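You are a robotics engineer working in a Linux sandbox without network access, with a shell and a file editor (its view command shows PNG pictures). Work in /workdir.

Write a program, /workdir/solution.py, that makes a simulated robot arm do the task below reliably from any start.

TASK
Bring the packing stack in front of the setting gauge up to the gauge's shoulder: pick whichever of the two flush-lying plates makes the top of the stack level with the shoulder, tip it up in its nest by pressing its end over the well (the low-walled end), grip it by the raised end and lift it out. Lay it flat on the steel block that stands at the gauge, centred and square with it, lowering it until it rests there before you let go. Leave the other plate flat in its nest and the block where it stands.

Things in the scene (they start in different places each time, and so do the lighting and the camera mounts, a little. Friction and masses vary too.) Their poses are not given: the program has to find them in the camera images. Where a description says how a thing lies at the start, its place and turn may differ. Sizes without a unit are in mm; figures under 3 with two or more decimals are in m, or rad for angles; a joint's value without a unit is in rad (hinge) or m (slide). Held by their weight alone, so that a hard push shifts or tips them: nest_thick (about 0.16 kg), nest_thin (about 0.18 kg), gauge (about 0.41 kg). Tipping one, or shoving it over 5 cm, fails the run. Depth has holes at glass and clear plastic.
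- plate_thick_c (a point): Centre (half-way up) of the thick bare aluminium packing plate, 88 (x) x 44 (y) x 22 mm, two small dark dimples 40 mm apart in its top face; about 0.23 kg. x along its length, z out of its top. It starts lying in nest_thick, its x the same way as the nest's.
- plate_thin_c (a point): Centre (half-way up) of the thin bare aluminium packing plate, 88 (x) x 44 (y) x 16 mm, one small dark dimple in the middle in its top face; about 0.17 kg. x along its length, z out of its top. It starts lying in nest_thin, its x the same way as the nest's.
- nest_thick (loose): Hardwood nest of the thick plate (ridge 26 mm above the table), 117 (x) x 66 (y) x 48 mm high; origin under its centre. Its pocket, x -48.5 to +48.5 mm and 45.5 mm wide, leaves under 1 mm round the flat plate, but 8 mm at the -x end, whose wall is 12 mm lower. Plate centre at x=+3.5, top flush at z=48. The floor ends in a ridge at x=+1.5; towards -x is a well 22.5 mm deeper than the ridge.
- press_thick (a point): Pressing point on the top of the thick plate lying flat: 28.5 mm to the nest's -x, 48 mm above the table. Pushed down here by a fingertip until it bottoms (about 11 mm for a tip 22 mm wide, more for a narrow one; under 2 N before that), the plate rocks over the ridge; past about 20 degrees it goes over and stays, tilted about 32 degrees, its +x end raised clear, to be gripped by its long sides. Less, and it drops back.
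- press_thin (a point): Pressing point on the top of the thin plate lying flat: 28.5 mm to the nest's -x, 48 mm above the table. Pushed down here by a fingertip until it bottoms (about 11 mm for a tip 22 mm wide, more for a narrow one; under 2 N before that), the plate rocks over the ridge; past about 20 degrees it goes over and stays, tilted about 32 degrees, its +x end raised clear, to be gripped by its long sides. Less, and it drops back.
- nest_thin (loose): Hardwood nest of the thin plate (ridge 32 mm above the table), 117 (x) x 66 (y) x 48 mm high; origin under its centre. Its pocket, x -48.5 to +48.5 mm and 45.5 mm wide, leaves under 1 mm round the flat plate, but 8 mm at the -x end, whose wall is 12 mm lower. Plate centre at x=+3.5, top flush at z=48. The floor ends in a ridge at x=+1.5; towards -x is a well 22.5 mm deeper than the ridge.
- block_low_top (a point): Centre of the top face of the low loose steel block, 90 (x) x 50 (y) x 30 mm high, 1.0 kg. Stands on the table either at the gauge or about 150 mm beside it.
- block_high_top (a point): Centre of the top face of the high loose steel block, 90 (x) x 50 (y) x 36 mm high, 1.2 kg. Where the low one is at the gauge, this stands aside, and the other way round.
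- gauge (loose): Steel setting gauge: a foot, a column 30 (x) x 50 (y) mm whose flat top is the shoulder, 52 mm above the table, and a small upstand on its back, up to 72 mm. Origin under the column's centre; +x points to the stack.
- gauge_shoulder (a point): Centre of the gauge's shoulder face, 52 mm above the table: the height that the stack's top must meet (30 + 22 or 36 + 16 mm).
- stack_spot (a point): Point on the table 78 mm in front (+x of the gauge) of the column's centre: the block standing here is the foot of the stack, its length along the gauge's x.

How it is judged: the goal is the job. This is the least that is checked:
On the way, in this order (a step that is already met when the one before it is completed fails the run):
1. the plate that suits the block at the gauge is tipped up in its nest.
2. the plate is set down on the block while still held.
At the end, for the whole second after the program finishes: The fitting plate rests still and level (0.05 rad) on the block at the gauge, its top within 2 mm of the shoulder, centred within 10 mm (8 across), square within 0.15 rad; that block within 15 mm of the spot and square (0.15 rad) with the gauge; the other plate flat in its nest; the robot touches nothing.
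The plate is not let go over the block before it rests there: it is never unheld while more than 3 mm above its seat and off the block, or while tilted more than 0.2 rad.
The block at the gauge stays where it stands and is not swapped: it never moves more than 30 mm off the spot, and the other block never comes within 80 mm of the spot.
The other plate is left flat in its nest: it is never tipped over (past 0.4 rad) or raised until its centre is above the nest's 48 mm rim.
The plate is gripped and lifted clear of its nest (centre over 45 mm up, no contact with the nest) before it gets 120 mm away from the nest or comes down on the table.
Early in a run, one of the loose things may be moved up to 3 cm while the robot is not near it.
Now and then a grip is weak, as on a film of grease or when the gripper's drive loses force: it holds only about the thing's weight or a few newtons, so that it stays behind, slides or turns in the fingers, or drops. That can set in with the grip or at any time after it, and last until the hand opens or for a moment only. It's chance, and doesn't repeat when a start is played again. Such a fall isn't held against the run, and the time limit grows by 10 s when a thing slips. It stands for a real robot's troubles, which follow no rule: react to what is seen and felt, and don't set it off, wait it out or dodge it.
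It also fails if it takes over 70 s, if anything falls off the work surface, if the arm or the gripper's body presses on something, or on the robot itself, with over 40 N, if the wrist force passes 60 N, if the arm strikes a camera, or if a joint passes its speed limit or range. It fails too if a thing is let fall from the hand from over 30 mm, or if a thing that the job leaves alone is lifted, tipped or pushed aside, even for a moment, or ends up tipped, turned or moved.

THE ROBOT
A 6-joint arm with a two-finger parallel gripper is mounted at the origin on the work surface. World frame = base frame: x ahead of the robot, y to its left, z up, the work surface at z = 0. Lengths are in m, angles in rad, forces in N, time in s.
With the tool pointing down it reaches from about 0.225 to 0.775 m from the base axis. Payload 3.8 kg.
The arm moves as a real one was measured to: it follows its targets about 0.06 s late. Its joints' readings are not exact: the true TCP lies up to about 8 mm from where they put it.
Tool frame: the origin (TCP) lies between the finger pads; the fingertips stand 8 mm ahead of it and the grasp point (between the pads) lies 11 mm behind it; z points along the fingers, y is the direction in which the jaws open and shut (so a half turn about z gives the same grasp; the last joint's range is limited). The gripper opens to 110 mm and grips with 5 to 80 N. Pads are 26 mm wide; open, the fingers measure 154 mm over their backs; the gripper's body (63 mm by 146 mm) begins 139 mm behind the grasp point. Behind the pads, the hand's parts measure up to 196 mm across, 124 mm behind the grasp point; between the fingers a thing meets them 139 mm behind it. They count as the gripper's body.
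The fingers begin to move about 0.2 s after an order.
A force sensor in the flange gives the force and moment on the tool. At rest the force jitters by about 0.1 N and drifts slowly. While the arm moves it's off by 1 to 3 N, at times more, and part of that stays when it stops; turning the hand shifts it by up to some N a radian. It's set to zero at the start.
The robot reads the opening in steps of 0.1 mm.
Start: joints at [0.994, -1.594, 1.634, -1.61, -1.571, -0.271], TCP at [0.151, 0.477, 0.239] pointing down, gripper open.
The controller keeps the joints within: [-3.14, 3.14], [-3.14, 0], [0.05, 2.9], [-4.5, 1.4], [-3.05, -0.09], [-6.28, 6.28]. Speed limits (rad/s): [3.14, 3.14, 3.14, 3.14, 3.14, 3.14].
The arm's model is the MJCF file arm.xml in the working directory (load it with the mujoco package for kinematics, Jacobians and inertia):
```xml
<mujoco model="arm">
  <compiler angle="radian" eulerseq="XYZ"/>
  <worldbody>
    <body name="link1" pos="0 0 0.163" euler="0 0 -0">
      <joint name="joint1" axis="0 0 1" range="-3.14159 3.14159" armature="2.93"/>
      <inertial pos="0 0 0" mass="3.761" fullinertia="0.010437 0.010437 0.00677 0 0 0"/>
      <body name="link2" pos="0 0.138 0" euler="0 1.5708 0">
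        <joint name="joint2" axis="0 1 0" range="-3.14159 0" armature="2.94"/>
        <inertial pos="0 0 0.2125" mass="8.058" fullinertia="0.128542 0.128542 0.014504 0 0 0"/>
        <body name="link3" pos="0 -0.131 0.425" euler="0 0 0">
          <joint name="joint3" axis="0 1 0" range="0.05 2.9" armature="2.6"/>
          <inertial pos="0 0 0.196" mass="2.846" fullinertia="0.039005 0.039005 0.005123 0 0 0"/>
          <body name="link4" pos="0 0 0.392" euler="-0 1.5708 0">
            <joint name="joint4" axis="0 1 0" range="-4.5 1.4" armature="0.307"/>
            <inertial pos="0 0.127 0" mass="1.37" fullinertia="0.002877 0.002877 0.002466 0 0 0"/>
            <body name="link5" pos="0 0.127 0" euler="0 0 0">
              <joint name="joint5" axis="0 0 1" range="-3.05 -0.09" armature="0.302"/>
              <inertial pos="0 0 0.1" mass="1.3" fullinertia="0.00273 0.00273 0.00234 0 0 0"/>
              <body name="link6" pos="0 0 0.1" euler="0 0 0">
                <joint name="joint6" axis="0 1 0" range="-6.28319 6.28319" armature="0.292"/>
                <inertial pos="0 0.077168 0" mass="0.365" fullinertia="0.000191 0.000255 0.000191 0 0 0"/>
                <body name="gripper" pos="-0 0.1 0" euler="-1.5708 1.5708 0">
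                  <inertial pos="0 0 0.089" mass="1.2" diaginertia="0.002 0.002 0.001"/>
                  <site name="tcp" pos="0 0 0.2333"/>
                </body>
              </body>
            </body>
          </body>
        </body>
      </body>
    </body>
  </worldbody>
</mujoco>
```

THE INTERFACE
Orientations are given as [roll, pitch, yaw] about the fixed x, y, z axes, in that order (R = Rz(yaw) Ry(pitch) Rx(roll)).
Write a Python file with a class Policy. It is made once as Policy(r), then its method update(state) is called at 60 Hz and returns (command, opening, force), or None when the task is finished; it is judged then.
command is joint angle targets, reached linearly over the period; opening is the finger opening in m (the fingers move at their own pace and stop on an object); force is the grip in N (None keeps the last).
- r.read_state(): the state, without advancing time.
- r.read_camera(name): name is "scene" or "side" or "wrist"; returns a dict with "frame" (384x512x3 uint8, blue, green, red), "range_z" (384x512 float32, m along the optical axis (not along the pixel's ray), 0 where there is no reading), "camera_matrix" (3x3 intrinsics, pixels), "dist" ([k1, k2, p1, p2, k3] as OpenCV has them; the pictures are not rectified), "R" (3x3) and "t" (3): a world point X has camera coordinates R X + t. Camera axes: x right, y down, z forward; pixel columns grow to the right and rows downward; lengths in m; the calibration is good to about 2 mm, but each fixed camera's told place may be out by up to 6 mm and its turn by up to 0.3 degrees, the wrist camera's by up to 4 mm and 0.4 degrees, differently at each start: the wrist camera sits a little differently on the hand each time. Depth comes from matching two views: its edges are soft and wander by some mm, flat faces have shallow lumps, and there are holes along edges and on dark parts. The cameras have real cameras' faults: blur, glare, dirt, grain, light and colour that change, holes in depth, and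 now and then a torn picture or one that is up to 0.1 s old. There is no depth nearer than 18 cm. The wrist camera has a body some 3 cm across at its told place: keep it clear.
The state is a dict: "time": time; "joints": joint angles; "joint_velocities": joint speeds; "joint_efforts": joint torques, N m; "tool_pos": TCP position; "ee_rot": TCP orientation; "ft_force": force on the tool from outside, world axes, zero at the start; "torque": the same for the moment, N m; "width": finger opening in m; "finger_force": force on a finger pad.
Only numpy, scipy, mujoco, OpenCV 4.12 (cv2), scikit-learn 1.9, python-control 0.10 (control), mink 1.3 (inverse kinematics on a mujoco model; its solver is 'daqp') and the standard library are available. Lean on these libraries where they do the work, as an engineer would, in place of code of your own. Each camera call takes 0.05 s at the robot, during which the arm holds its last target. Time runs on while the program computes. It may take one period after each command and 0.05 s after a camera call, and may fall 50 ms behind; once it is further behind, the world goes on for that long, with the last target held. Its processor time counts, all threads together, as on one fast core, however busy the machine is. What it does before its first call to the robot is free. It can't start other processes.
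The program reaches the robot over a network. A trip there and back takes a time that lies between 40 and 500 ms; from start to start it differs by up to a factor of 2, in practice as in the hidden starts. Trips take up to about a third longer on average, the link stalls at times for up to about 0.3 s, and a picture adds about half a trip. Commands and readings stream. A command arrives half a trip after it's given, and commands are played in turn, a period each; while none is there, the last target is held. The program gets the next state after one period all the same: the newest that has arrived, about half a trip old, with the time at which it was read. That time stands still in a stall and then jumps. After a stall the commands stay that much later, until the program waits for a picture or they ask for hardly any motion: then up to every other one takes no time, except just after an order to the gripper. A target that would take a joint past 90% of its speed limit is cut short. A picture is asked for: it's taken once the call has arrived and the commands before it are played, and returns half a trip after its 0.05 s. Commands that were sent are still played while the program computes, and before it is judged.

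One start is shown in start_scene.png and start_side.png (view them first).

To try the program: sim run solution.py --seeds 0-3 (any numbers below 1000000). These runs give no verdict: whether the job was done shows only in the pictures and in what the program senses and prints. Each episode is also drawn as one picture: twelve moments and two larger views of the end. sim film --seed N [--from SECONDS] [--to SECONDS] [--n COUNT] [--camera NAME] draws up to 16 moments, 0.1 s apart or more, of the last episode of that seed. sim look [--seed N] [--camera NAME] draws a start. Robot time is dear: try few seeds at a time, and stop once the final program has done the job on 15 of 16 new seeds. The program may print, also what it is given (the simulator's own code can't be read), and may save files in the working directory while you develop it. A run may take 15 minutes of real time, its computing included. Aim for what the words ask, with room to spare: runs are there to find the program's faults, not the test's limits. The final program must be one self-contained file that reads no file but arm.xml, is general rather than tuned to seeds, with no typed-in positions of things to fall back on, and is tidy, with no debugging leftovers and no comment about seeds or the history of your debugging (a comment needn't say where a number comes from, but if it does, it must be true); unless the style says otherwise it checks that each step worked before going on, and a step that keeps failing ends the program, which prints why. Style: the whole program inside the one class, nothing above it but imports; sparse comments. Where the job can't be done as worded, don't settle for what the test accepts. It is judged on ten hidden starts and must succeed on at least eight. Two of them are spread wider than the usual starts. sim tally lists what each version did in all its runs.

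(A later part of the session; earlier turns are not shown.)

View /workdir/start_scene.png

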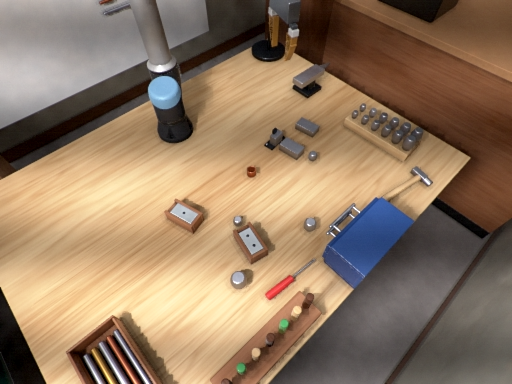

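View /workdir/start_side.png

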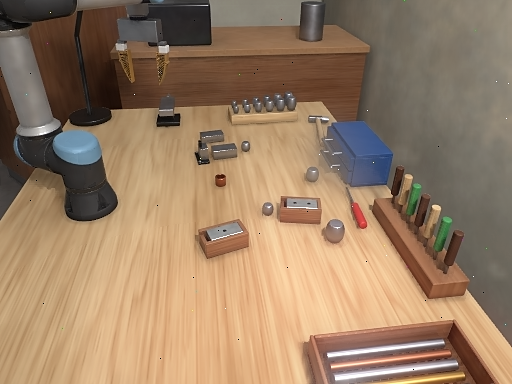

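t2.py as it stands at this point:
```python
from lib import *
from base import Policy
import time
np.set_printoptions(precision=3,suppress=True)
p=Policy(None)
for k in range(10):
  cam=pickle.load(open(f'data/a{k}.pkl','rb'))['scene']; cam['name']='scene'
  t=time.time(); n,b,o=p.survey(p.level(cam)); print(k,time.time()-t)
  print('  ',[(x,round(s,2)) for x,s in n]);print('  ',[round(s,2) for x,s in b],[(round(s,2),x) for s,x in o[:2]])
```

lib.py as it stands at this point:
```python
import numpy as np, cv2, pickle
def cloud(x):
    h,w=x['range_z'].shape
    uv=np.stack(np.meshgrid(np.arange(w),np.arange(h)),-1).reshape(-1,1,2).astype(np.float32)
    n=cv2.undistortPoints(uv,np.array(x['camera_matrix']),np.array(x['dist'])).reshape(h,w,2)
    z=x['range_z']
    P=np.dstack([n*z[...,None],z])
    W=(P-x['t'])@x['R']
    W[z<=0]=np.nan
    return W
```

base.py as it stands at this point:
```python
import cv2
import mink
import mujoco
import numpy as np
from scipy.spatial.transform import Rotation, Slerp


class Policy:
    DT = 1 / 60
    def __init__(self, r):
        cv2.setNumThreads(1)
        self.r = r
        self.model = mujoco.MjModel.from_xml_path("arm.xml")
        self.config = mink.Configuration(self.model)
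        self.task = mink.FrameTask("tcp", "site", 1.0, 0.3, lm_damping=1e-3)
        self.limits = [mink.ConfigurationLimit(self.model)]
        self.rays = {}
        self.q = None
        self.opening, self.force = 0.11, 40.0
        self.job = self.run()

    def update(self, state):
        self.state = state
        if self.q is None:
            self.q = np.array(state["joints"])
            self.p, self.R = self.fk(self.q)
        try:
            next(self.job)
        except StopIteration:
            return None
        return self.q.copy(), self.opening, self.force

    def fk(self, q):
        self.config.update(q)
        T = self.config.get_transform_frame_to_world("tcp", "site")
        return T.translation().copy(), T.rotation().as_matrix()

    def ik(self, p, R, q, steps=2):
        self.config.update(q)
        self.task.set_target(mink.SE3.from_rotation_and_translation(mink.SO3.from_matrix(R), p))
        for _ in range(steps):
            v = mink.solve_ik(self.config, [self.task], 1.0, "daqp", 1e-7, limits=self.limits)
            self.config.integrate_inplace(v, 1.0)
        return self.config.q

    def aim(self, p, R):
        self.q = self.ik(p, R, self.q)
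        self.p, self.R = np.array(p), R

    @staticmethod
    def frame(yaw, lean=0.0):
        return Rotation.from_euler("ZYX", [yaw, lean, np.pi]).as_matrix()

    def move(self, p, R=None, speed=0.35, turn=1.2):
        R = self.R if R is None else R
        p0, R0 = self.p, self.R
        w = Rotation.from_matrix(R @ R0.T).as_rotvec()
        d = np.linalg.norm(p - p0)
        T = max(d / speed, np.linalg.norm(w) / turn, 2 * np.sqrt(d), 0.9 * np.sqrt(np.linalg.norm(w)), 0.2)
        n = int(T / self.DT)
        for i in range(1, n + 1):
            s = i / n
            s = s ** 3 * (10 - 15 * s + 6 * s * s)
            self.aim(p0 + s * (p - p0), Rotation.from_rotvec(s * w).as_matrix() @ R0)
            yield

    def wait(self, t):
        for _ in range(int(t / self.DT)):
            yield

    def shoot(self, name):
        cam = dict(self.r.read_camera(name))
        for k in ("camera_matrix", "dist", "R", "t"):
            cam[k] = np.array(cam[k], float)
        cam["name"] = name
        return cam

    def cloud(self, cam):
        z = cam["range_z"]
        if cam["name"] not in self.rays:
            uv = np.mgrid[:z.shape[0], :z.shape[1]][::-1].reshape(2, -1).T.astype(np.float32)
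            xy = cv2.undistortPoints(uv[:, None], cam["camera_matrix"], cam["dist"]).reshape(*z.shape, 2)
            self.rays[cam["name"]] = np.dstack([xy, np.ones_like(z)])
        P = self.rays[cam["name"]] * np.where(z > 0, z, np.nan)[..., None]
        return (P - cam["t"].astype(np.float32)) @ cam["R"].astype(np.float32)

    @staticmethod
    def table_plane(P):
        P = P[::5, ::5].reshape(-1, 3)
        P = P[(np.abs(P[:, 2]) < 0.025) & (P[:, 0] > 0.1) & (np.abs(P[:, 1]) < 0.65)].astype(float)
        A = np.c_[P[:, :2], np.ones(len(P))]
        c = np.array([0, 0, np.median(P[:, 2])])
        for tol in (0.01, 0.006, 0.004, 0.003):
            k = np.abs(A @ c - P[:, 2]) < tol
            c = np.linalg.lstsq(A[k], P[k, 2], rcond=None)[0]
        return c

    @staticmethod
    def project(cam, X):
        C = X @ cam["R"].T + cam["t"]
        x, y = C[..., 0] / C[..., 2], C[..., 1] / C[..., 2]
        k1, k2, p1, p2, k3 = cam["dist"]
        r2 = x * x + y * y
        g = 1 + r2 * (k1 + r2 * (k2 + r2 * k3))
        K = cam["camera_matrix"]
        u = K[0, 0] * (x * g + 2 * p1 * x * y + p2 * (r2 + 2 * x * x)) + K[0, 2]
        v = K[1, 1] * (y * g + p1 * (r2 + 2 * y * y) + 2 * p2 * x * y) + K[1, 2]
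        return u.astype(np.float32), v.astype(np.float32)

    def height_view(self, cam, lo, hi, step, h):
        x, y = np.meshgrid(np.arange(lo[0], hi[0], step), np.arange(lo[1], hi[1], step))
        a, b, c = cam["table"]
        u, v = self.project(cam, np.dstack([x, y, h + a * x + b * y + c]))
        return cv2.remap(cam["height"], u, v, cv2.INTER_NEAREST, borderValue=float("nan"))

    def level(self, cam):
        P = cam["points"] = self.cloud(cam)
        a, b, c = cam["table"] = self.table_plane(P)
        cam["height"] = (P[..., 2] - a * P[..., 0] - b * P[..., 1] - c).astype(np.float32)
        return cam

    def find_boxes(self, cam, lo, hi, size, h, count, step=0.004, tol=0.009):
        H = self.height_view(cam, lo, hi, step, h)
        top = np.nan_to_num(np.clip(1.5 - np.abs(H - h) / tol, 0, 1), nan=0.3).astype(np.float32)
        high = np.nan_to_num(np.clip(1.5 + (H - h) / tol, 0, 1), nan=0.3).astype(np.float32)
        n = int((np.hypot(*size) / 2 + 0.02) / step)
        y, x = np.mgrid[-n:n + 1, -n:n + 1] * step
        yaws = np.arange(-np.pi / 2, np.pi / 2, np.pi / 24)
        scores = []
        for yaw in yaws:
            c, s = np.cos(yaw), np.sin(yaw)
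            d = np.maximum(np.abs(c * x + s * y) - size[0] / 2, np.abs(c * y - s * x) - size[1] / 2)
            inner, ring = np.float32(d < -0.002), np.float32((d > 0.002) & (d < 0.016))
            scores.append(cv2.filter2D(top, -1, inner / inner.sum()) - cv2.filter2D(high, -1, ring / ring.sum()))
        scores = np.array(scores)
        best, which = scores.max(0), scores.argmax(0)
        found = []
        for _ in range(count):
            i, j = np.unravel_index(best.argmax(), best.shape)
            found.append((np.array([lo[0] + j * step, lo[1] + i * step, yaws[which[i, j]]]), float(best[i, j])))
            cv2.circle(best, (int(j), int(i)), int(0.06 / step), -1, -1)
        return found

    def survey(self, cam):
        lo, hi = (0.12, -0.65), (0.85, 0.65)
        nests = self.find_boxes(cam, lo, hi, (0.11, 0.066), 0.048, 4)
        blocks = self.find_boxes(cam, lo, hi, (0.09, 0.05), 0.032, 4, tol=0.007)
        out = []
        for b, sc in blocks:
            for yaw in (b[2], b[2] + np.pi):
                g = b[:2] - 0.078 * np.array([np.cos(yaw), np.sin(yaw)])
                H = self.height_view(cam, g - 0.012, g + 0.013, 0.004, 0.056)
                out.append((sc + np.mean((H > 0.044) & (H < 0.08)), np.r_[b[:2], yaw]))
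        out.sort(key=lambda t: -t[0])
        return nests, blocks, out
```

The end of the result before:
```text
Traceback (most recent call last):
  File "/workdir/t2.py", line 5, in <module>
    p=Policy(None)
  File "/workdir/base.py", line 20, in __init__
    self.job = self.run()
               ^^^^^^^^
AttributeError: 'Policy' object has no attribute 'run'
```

```bash
cd /workdir; printf '\n    def run(self):\n        yield\n' >> base.py; python t2.py | sed 's/array//g;s/np.float64//g'
```

```text
0 2.446772336959839
   [(([ 0.5  , -0.118, -0.262]), 0.91), (([ 0.424, -0.342,  0.262]), 0.89), (([ 0.836, -0.414, -1.571]), 0.35), (([0.524, 0.574, 0.   ]), 0.34)]
   [0.79, 0.72, 0.27, 0.26] [((1.67), ([0.512, 0.278, 0.   ])), ((0.79), ([0.512, 0.278, 3.142]))]
1 1.8301825523376465
   [(([ 0.66 , -0.238,  0.524]), 0.9), (([ 0.596, -0.082, -0.654]), 0.86), (([ 0.508,  0.594, -1.309]), 0.26), (([ 0.492,  0.166, -0.785]), 0.26)]
   [0.92, 0.88, 0.3, 0.29] [((1.84), ([ 0.584,  0.142, -0.131])), ((0.92), ([0.584, 0.142, 3.011]))]
2 2.2589271068573
   [(([ 0.484, -0.022,  0.393]), 0.89), (([ 0.512, -0.23 ,  0.654]), 0.88), (([ 0.5  ,  0.594, -1.309]), 0.32), (([0.54 , 0.002, 0.393]), 0.3)]
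   [0.86, 0.78, 0.26, 0.22] [((1.56), ([0.644, 0.186, 0.   ])), ((0.86), ([0.628, 0.338, 0.   ]))]
3 1.8447022438049316
   [(([ 0.44 , -0.33 , -0.262]), 0.83), (([ 0.584, -0.01 ,  0.524]), 0.79), (([ 0.504,  0.586, -1.178]), 0.28), (([ 0.5  , -0.338,  0.   ]), 0.27)]
   [0.78, 0.62, 0.36, 0.29] [((1.5), ([0.44 , 0.338, 0.   ])), ((0.78), ([0.44 , 0.338, 3.142]))]
4 1.7941248416900635
   [(([ 0.532, -0.122, -0.524]), 0.87), (([ 0.44 , -0.234, -0.262]), 0.83), (([0.536, 0.578, 0.   ]), 0.29), (([ 0.5  , -0.238,  0.   ]), 0.29)]
   [0.85, 0.77, 0.27, 0.25] [((1.7), ([ 0.592,  0.186, -0.131])), ((0.85), ([0.592, 0.186, 3.011]))]
5 1.8770086765289307
   [(([ 0.596, -0.318, -0.131]), 0.84), (([ 0.56 , -0.13 , -0.262]), 0.83), (([ 0.536, -0.314,  0.   ]), 0.32), (([ 0.468,  0.234, -0.785]), 0.29)]
   [0.8, 0.63, 0.3, 0.29] [((1.14), ([ 0.552,  0.218, -0.393])), ((0.8), ([ 0.584,  0.374, -0.131]))]
6 1.7565383911132812
   [(([ 0.46 , -0.29 , -0.393]), 0.86), (([ 0.648, -0.102,  0.262]), 0.82), (([ 0.408, -0.258, -0.654]), 0.32), (([ 0.512, -0.322, -0.654]), 0.27)]
   [0.8, 0.59, 0.3, 0.23] [((1.66), ([0.488, 0.306, 0.262])), ((0.8), ([0.488, 0.306, 3.403]))]
7 1.9639885425567627
   [(([ 0.568, -0.23 ,  0.   ]), 0.92), (([0.636, 0.042, 0.262]), 0.87), (([ 0.628, -0.226,  0.   ]), 0.34), (([ 0.848, -0.394, -1.178]), 0.29)]
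   [0.85, 0.73, 0.39, 0.23] [((1.65), ([0.552, 0.23 , 0.131])), ((0.85), ([0.544, 0.39 , 0.   ]))]
8 1.8668076992034912
   [(([ 0.536, -0.026,  0.262]), 0.89), (([ 0.604, -0.398, -0.131]), 0.89), (([ 0.544, -0.394,  0.   ]), 0.3), (([0.532, 0.574, 0.131]), 0.29)]
   [0.86, 0.75, 0.29, 0.22] [((1.6), ([ 0.452,  0.282, -0.131])), ((0.86), ([0.468, 0.434, 0.   ]))]
9 2.1584506034851074
   [(([ 0.508, -0.046, -0.131]), 0.91), (([ 0.584, -0.294, -0.131]), 0.87), (([ 0.568, -0.05 ,  0.   ]), 0.33), (([ 0.448, -0.042,  0.   ]), 0.29)]
   [0.81, 0.63, 0.34, 0.23] [((1.75), ([0.528, 0.202, 0.131])), ((0.81), ([0.528, 0.202, 3.272]))]
```

```bash
cd /workdir; python - <<'E'
s=open('base.py').read()
a=s.index("        n = int((np.hypot(*size)"); b=s.index("    def survey")
s=s[:a]+'''        n = int(np.hypot(*H.shape))
        inner, edge, outer = [tuple(int((s + m) / step) | 1 for s in size) for m in (-0.004, 0.004, 0.032)]
        yaws = np.arange(-np.pi / 2, np.pi / 2, np.pi / 24)
        scores = []
        for yaw in yaws:
            M = cv2.getRotationMatrix2D((H.shape[1] / 2, H.shape[0] / 2), np.degrees(yaw), 1)
            M[:, 2] += (n - np.array(H.shape[::-1])) / 2
            a, b = cv2.warpAffine(top, M, (n, n)), cv2.warpAffine(high, M, (n, n))
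            ring = cv2.boxFilter(b, -1, outer, normalize=False) - cv2.boxFilter(b, -1, edge, normalize=False)
            score = cv2.blur(a, inner) - ring / float(np.prod(outer) - np.prod(edge))
            scores.append(cv2.warpAffine(score, M, H.shape[::-1], flags=cv2.WARP_INVERSE_MAP | cv2.INTER_LINEAR))
        scores = np.array(scores)
        best = scores.max(0)
        found = []
        for _ in range(count):
            i, j = np.unravel_index(best.argmax(), best.shape)
            found.append((np.array([lo[0] + j * step, lo[1] + i * step, yaws[scores[:, i, j].argmax()]]), float(best[i, j])))
            cv2.circle(best, (int(j), int(i)), int(0.06 / step), -1, -1)
        return found

'''+s[b:]
open('base.py','w').write(s)
E
python t2.py | sed 's/array//g;s/np.float64//g' | head -18
cat > c1_tail.py <<'E'
    def snap(self,tag):
        yield from self.wait(0.25)
        cam=self.shoot('wrist'); cam['p']=self.p; cam['Rt']=self.R; cam['tag']=tag; cam['st']=self.r.read_state(); cam['guess']=self.guess
        self.log.append(cam); print(tag,self.state['time'])
    def run(self):
        import pickle,os
        self.log=[]; self.guess=None
        yield from self.snap('start')
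        nests,blocks,out=self.survey(self.level(self.shoot('scene')))
        b=self.guess=out[0][1]
        R=self.frame(b[2])
        yield from self.move(np.r_[b[:2],0.13]+R[:,0]*0.03,R)
        yield from self.snap('gauge')
        for n,sc in sorted(nests[:2],key=lambda t:-t[0][1]):
            self.guess=n
            R=self.frame(n[2])
            yield from self.move(np.r_[n[:2],0.11]+R[:,0]*0.06,R)
            yield from self.snap('nest')
        self.opening=0.0
        yield from self.move(np.r_[n[:2],0.075]-R[:,0]*0.026,R)
        yield from self.wait(1.0)
        yield from self.snap('closed')
        z=0.075; tr=[]; f0=self.state['ft_force'][2]
        yield from self.move(np.r_[n[:2],0.068]-R[:,0]*0.026,R)
        z=0.068
        while z>0.03 and self.state['ft_force'][2]-f0<6:
            z-=0.005/60
            self.aim(np.r_[self.p[:2],z],R); yield
            tr.append(np.r_[self.state['time'],z,self.state['tool_pos'][2],self.state['ft_force'],self.state['width']])
        for i in range(40):
            yield
            tr.append(np.r_[self.state['time'],z,self.state['tool_pos'][2],self.state['ft_force'],self.state['width']])
        yield from self.move(np.r_[self.p[:2],0.09],R)
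        self.opening=0.11
        yield from self.move(np.r_[n[:2],0.10]+R[:,0]*0.05,R)
        yield from self.wait(0.6)
        yield from self.snap('tipped')
        k=len([f for f in os.listdir('data') if f.startswith('b')])
        pickle.dump((self.log,np.array(tr)),open(f'data/b{k}.pkl','wb'))
E
cat base.py c1_tail.py > c1.py; sim run c1.py --seeds 0-3
```

```text
0 0.7168896198272705
   [(([ 0.424, -0.342,  0.393]), 0.89), (([ 0.5  , -0.118, -0.262]), 0.89), (([ 0.5  ,  0.594, -1.44 ]), 0.43), (([ 0.368, -0.366,  0.393]), 0.31)]
   [0.78, 0.69, 0.25, 0.23] [((1.6), ([ 0.512,  0.278, -0.131])), ((0.78), ([0.512, 0.278, 3.011]))]
1 0.24637222290039062
   [(([ 0.656, -0.238,  0.524]), 0.88), (([ 0.596, -0.078, -0.654]), 0.85), (([ 0.512,  0.594, -1.44 ]), 0.42), (([ 0.712, -0.214,  0.393]), 0.3)]
   [0.9, 0.85, 0.32, 0.28] [((1.81), ([ 0.584,  0.142, -0.131])), ((0.9), ([0.584, 0.142, 3.011]))]
2 0.28705930709838867
   [(([ 0.484, -0.022,  0.393]), 0.88), (([ 0.512, -0.23 ,  0.524]), 0.85), (([ 0.5  ,  0.594, -1.309]), 0.42), (([0.54 , 0.002, 0.393]), 0.32)]
   [0.82, 0.76, 0.25, 0.24] [((1.6), ([0.644, 0.186, 0.131])), ((0.82), ([0.628, 0.338, 0.   ]))]
3 0.286651611328125
   [(([ 0.44 , -0.33 , -0.262]), 0.83), (([ 0.584, -0.01 ,  0.524]), 0.74), (([ 0.504,  0.594, -1.44 ]), 0.41), (([ 0.496, -0.354, -0.393]), 0.28)]
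   [0.76, 0.63, 0.28, 0.27] [((1.5), ([ 0.44 ,  0.334, -0.131])), ((0.76), ([0.44 , 0.334, 3.011]))]
4 0.3505134582519531
   [(([ 0.528, -0.122, -0.524]), 0.86), (([ 0.44 , -0.234, -0.262]), 0.82), (([ 0.508,  0.598, -1.309]), 0.38), (([ 0.58 , -0.154, -0.524]), 0.31)]
   [0.83, 0.78, 0.26, 0.26] [((1.69), ([ 0.592,  0.186, -0.131])), ((0.83), ([0.592, 0.186, 3.011]))]
5 0.3297569751739502
   [(([ 0.596, -0.318, -0.131]), 0.85), (([ 0.556, -0.13 , -0.262]), 0.83), (([ 0.508,  0.59 , -1.44 ]), 0.38), (([ 0.536, -0.31 , -0.131]), 0.3)]
   [0.78, 0.64, 0.3, 0.29] [((1.15), ([ 0.552,  0.218, -0.393])), ((0.78), ([ 0.584,  0.374, -0.131]))]
seed 0: ran (16.44 s, 0.38 s of it while the program computed)
  peaks (forces smoothed over 0.04 s; joint_speed as a share of its limit): {'wrist_N': 11.84, 'joint_speed': 0.89}
  printed:
    start 0.125
    gauge 3.0917
    nest 5.0667
    nest 6.65
    closed 8.95
    tipped 14.5167
seed 1: ran (17.01 s, 0.4 s of it while the program computed)
  peaks (forces smoothed over 0.04 s; joint_speed as a share of its limit): {'wrist_N': 8.67, 'joint_speed': 0.89}
  printed:
    start 0.0833
    gauge 3.45
    nest 5.2667
    nest 6.9833
    closed 9.3667
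    tipped 15.0333
seed 2: ran (16.98 s, 0.39 s of it while the program computed)
  peaks (forces smoothed over 0.04 s; joint_speed as a share of its limit): {'wrist_N': 11.12, 'joint_speed': 0.89}
  printed:
    start 0.025
    gauge 3.5417
    nest 5.5
    nest 7.0333
    closed 9.4083
    tipped 14.95
seed 3: ran (17.1 s, 0.33 s of it while the program computed)
  peaks (forces smoothed over 0.04 s; joint_speed as a share of its limit): {'wrist_N': 19.53, 'joint_speed': 0.89}
  printed:
    start 0.0833
    gauge 3.1833
    nest 5.1417
    nest 7.175
    closed 9.6167
    tipped 14.9333
seed 0 drawn, picture: /workdir/pics/film_14_0.png
seed 1 drawn, picture: /workdir/pics/film_14_1.png
seed 2 drawn, picture: /workdir/pics/film_14_2.png
seed 3 drawn, picture: /workdir/pics/film_14_3.png
4 run
```

```bash
cd /workdir; cat > t3.py <<'E'
from lib import *
from base import Policy
import matplotlib; matplotlib.use('agg'); import matplotlib.pyplot as p
L=[pickle.load(open(f'data/b{k}.pkl','rb')) for k in range(4)]
cv2.imwrite('m.png',np.vstack([np.hstack([c['frame'][:, 40:440] for c in l[1:]]) for l,_ in L]))
po=Policy(None)
f,a=p.subplots(4,6,figsize=(24,13))
for k,(l,tr) in enumerate(L):
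  for j,c in enumerate(l[1:]):
    po.level(c); a[k,j].imshow(c['height'],vmin=-.005,vmax=.075,cmap='turbo'); a[k,j].set_title(str(np.round(c['table'],4)))
  a[k,5].plot(tr[:,2]*1e3,tr[:,3:6]); a[k,5].grid(); print(tr[-1], l[0]['st']['width'])
p.tight_layout();p.savefig('m2.png',dpi=80)
E
python t3.py
```

View /workdir/m.png

View /workdir/m2.png

View /workdir/pics/film_14_0.png

```text
[ 1.32583000e+01  5.67500000e-02  5.73124983e-02 -1.18024786e+01
  5.15340008e+00  1.48473236e+01  5.04000000e-04] 0.109998
[ 1.32333000e+01  5.55000000e-02  5.57493119e-02 -5.62162504e+00
  5.29182771e+00  4.41729799e+00  5.04000000e-04] 0.109998
[ 1.27500000e+01  5.55833333e-02  5.59014130e-02 -1.26592536e+01
 -8.86295623e+00  6.46161921e+00  5.04000000e-04] 0.109998
[ 1.31917000e+01  5.64166667e-02  5.65112163e-02 -5.49505212e+00
  2.79454719e+00  6.11242085e+00  5.04000000e-04] 0.109998
```

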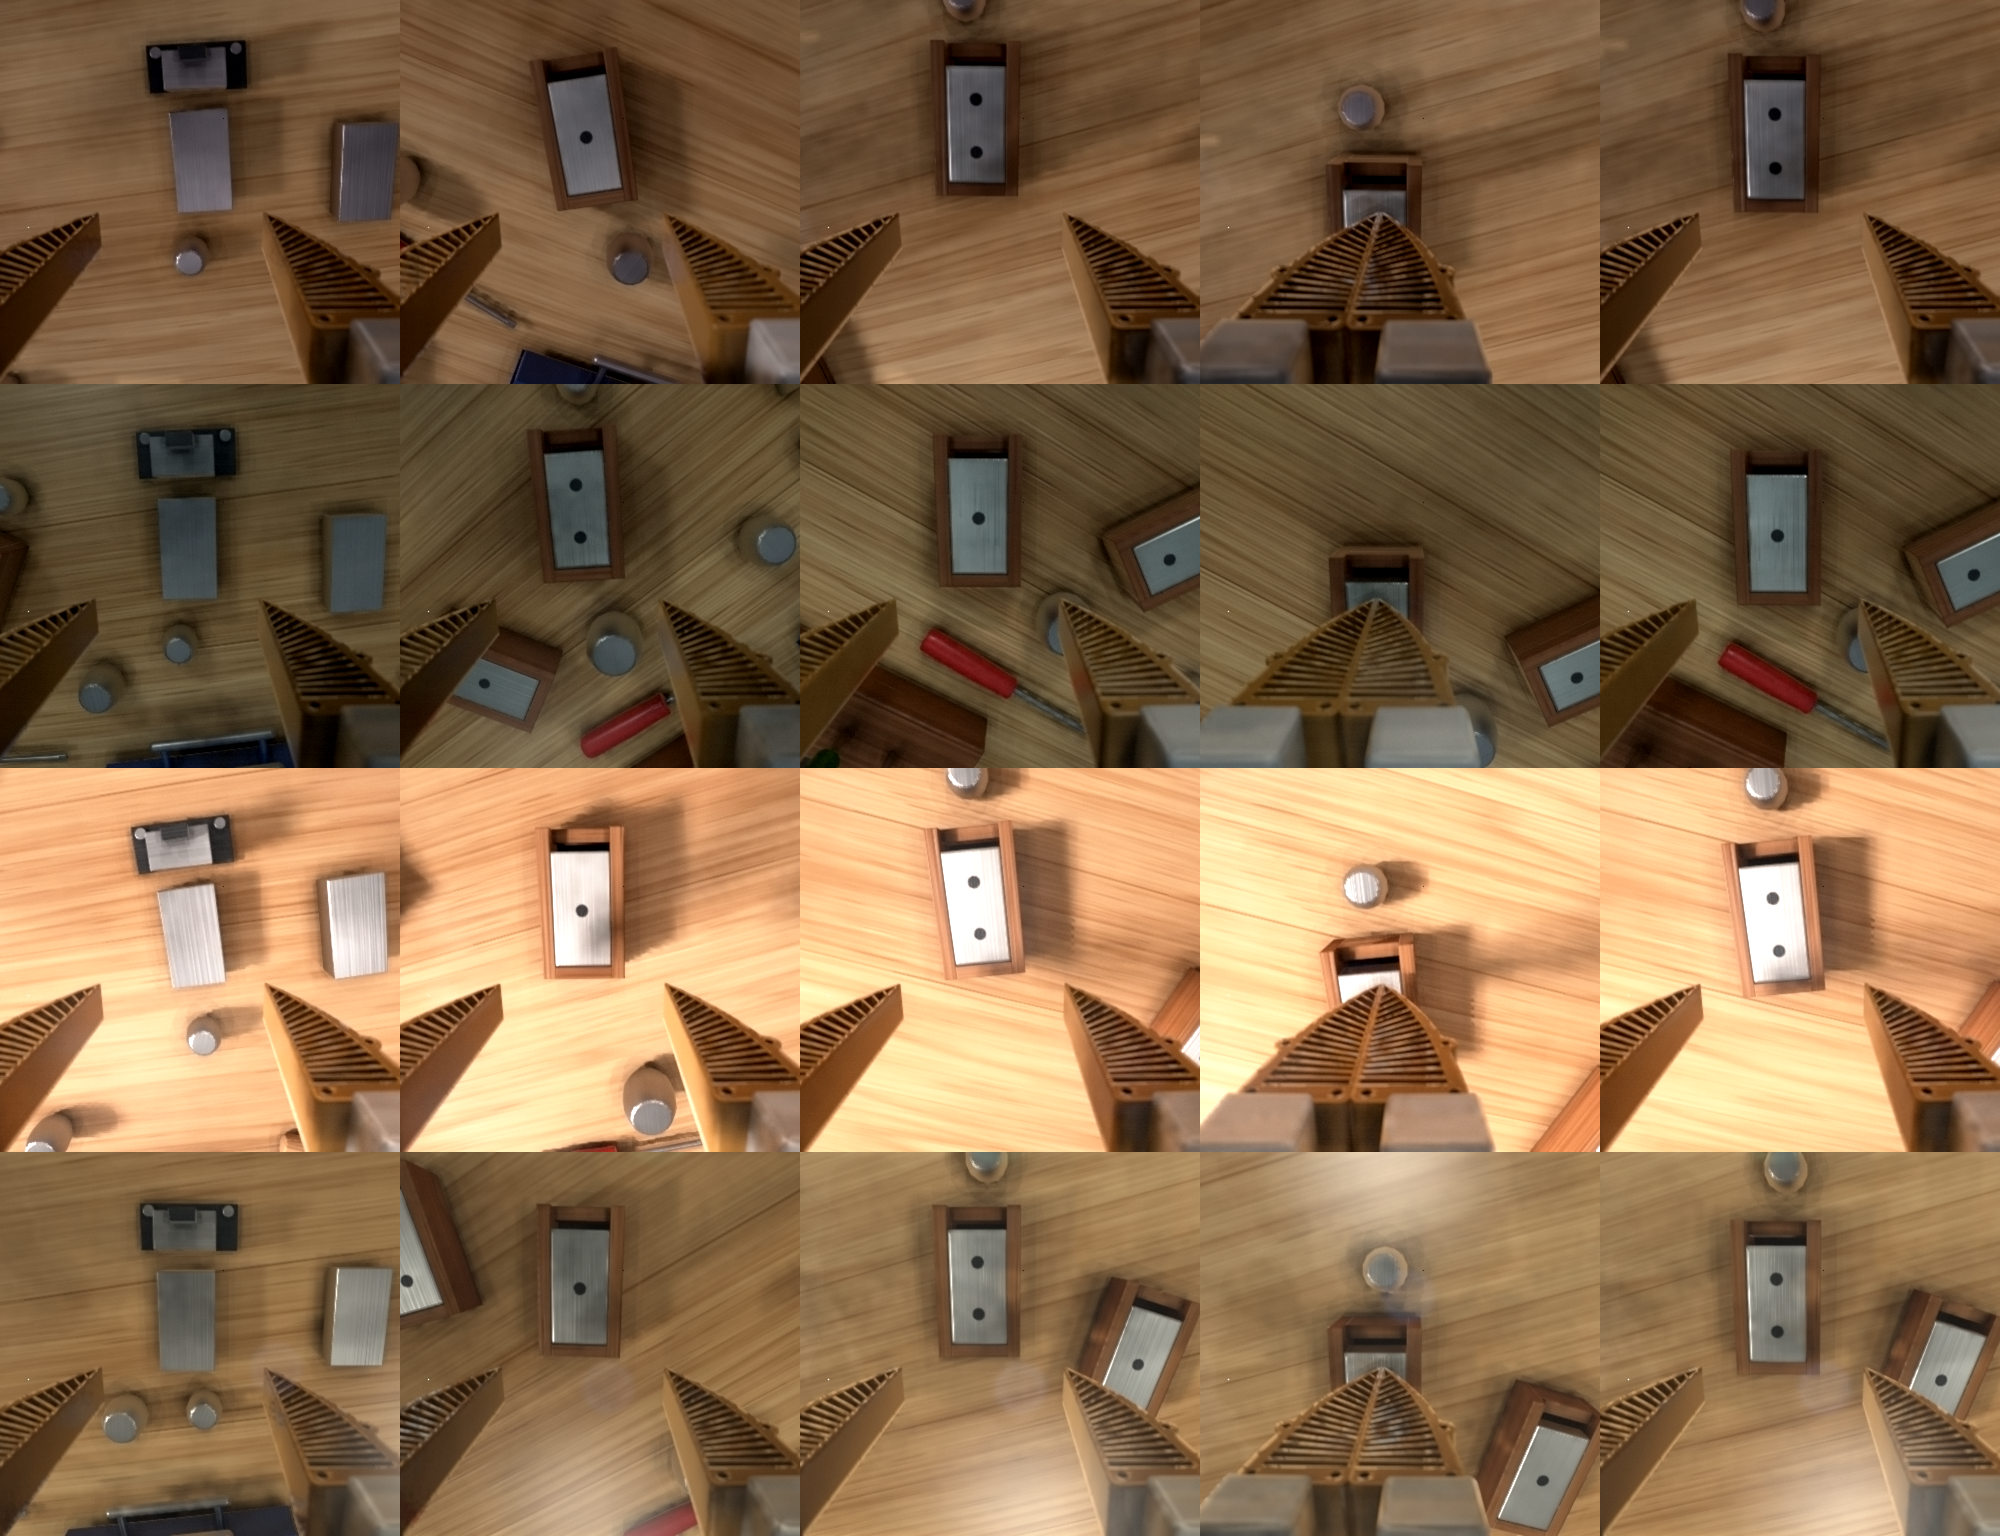

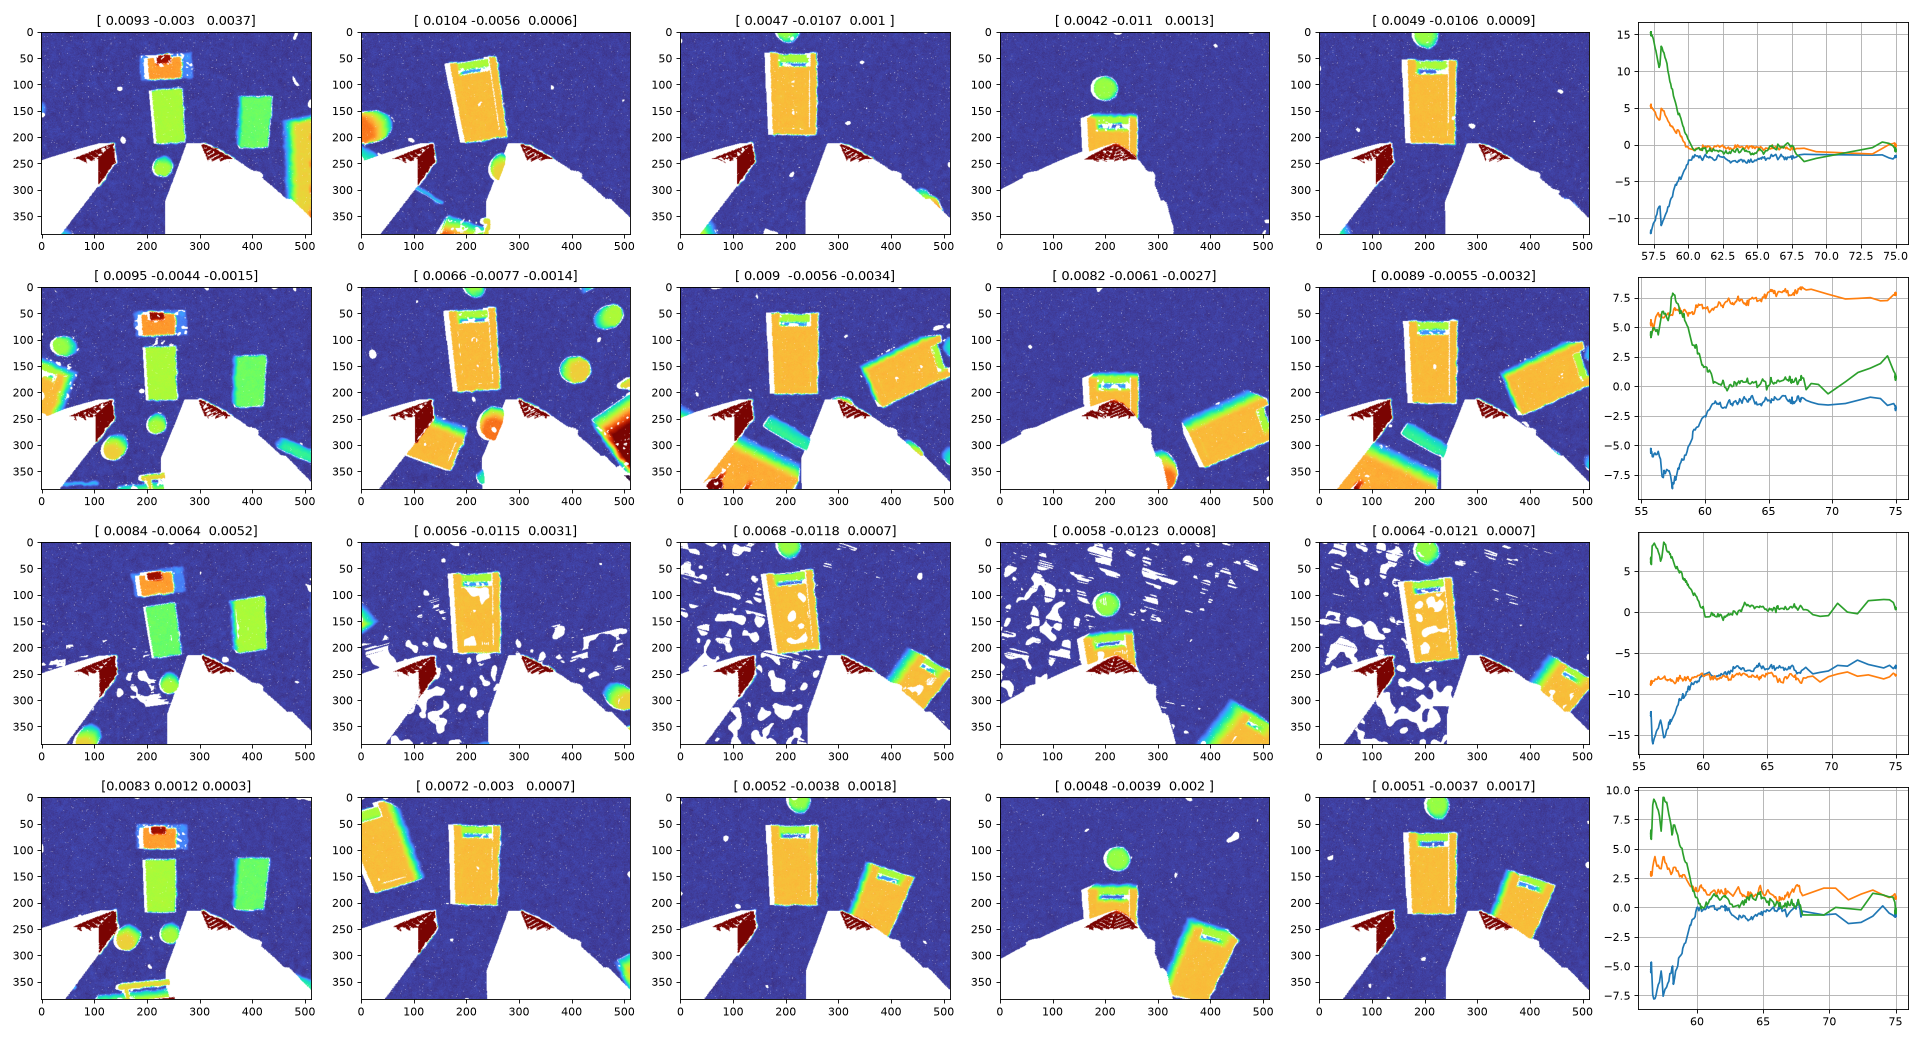

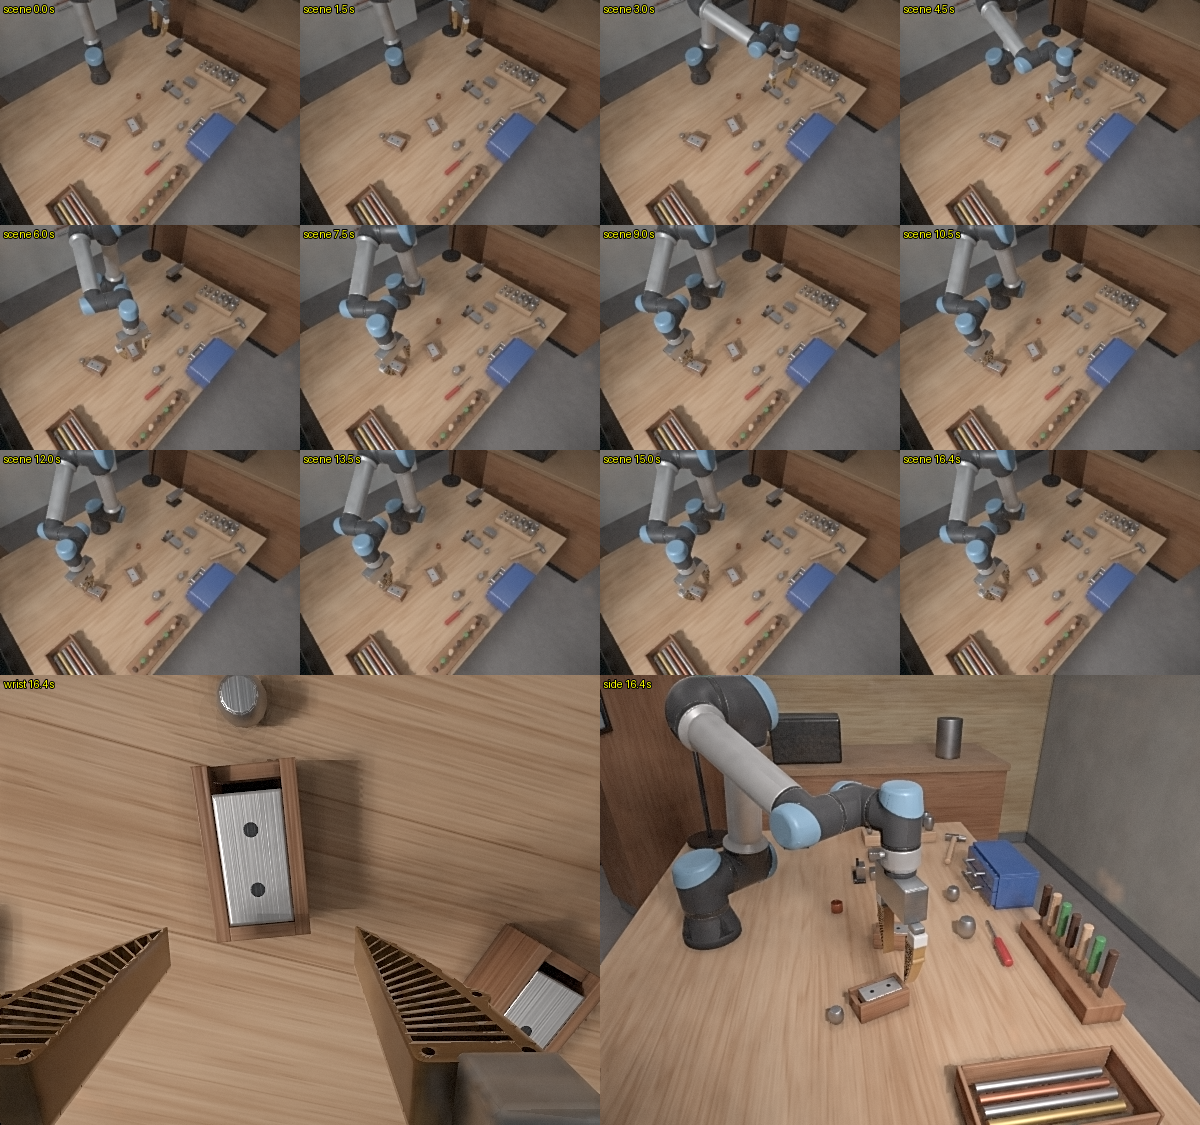

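```bash
cd /workdir; cat > t4.py <<'E'
from lib import *
from base import Policy
po=Policy(None)
L=[pickle.load(open(f'data/b{k}.pkl','rb')) for k in range(4)]
ims=[]
for l,tr in L:
  for c in l[1:]:
    po.level(c); g=c['guess']; H=po.height_view(c,g[:2]-.012,g[:2]+.012,.001,.04)
    print(c['tag'],round(np.nanmedian(H)*1e3,2),round(np.nanstd(H)*1e3,2),'table',round(c['table']@np.r_[g[:2],1]*1e3,2),end=' | ')
  print()
  fr=[c['frame'] for c in l if c['tag']!='closed']
  m=np.mean([f/f.mean()*130 for f in fr],0).clip(0,255).astype(np.uint8)
  ims.append(np.hstack([cv2.resize(m[200:300,a:a+110],None,fx=8,fy=4.5*1.0,interpolation=cv2.INTER_CUBIC) for a in (50,290)]))
m=np.mean([c['frame']/c['frame'].mean()*130 for c in L[0][0] if c['tag']!='closed'],0).clip(0,255).astype(np.uint8)
import matplotlib; matplotlib.use('agg'); import matplotlib.pyplot as p
f,a=p.subplots(1,2,figsize=(20,11))
c=L[0][0][1]
for ax,sg,xl in zip(a,(1,-1),((30,160),(290,420))):
  ax.imshow(m[...,::-1],interpolation='bicubic'); ax.set_xlim(xl); ax.set_ylim(340,200)
  X=np.array([[-.013,sg*.055,-.06],[-.011,sg*.055,.008],[.011,sg*.055,.008],[.013,sg*.055,-.06]])
  u,v=po.project(c,X@c['Rt'].T+c['p']); ax.plot(u,v,'c.-',lw=.6)
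p.tight_layout();p.savefig('m.png',dpi=90)
E
python t4.py
```

View /workdir/m.png

```text
gauge 35.8 0.72 table 6.77 | nest 47.91 0.7 table 6.72 | nest 47.93 0.72 table 6.56 | closed 109.75 3.47 table 6.82 | tipped 47.96 0.75 table 6.59 | 
gauge 36.17 0.7 table 3.42 | nest 48.21 0.72 table 3.25 | nest 48.29 0.73 table 3.83 | closed 108.69 5.78 table 4.11 | tipped 48.25 0.68 table 3.92 | 
gauge 29.95 0.78 table 7.77 | nest 47.72 0.74 table 7.3 | nest 47.62 0.76 table 7.59 | closed 108.15 4.43 table 7.4 | tipped 47.7 0.72 table 7.55 | 
gauge 35.85 0.74 table 5.4 | nest 47.77 0.73 table 4.93 | nest 47.69 0.68 table 4.92 | closed 108.47 5.23 table 4.95 | tipped 47.63 0.68 table 4.86 |
```

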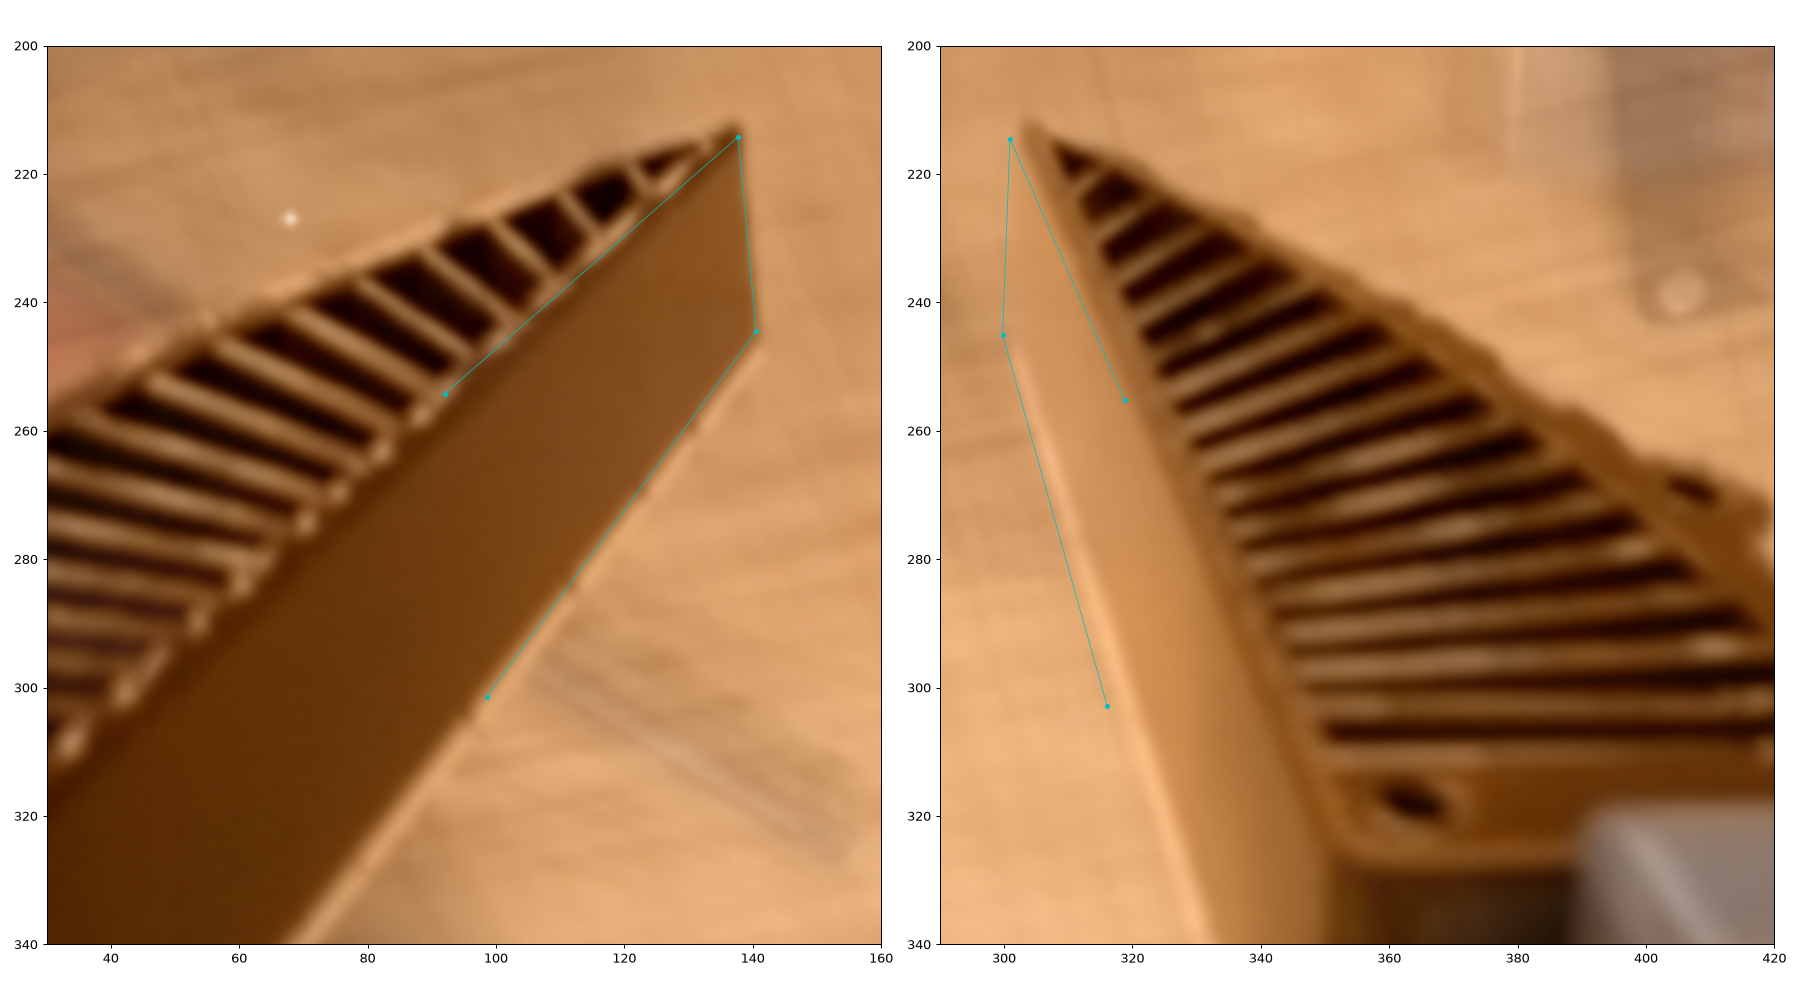

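```bash
cd /workdir; cat > t5.py <<'E'
from lib import *
from base import Policy
po=Policy(None)
import matplotlib; matplotlib.use('agg'); import matplotlib.pyplot as p
L=[pickle.load(open(f'data/b{k}.pkl','rb')) for k in range(4)]
f,a=p.subplots(4,3,figsize=(22,12))
for k,(l,tr) in enumerate(L):
  c=l[2]
  a[k,0].imshow(c['range_z'],vmin=.17,vmax=.3,cmap='turbo')
  I=np.log(cv2.GaussianBlur(c['frame'].astype(np.float32),(0,0),.7)+6)
  a[k,1].imshow(I[...,0]-I[...,2]); a[k,2].imshow(I[...,0])
  for x in a[k]: x.axis([70,380,290,190])
p.tight_layout();p.savefig('m.png',dpi=90)
E
python t5.py
```

View /workdir/m.png

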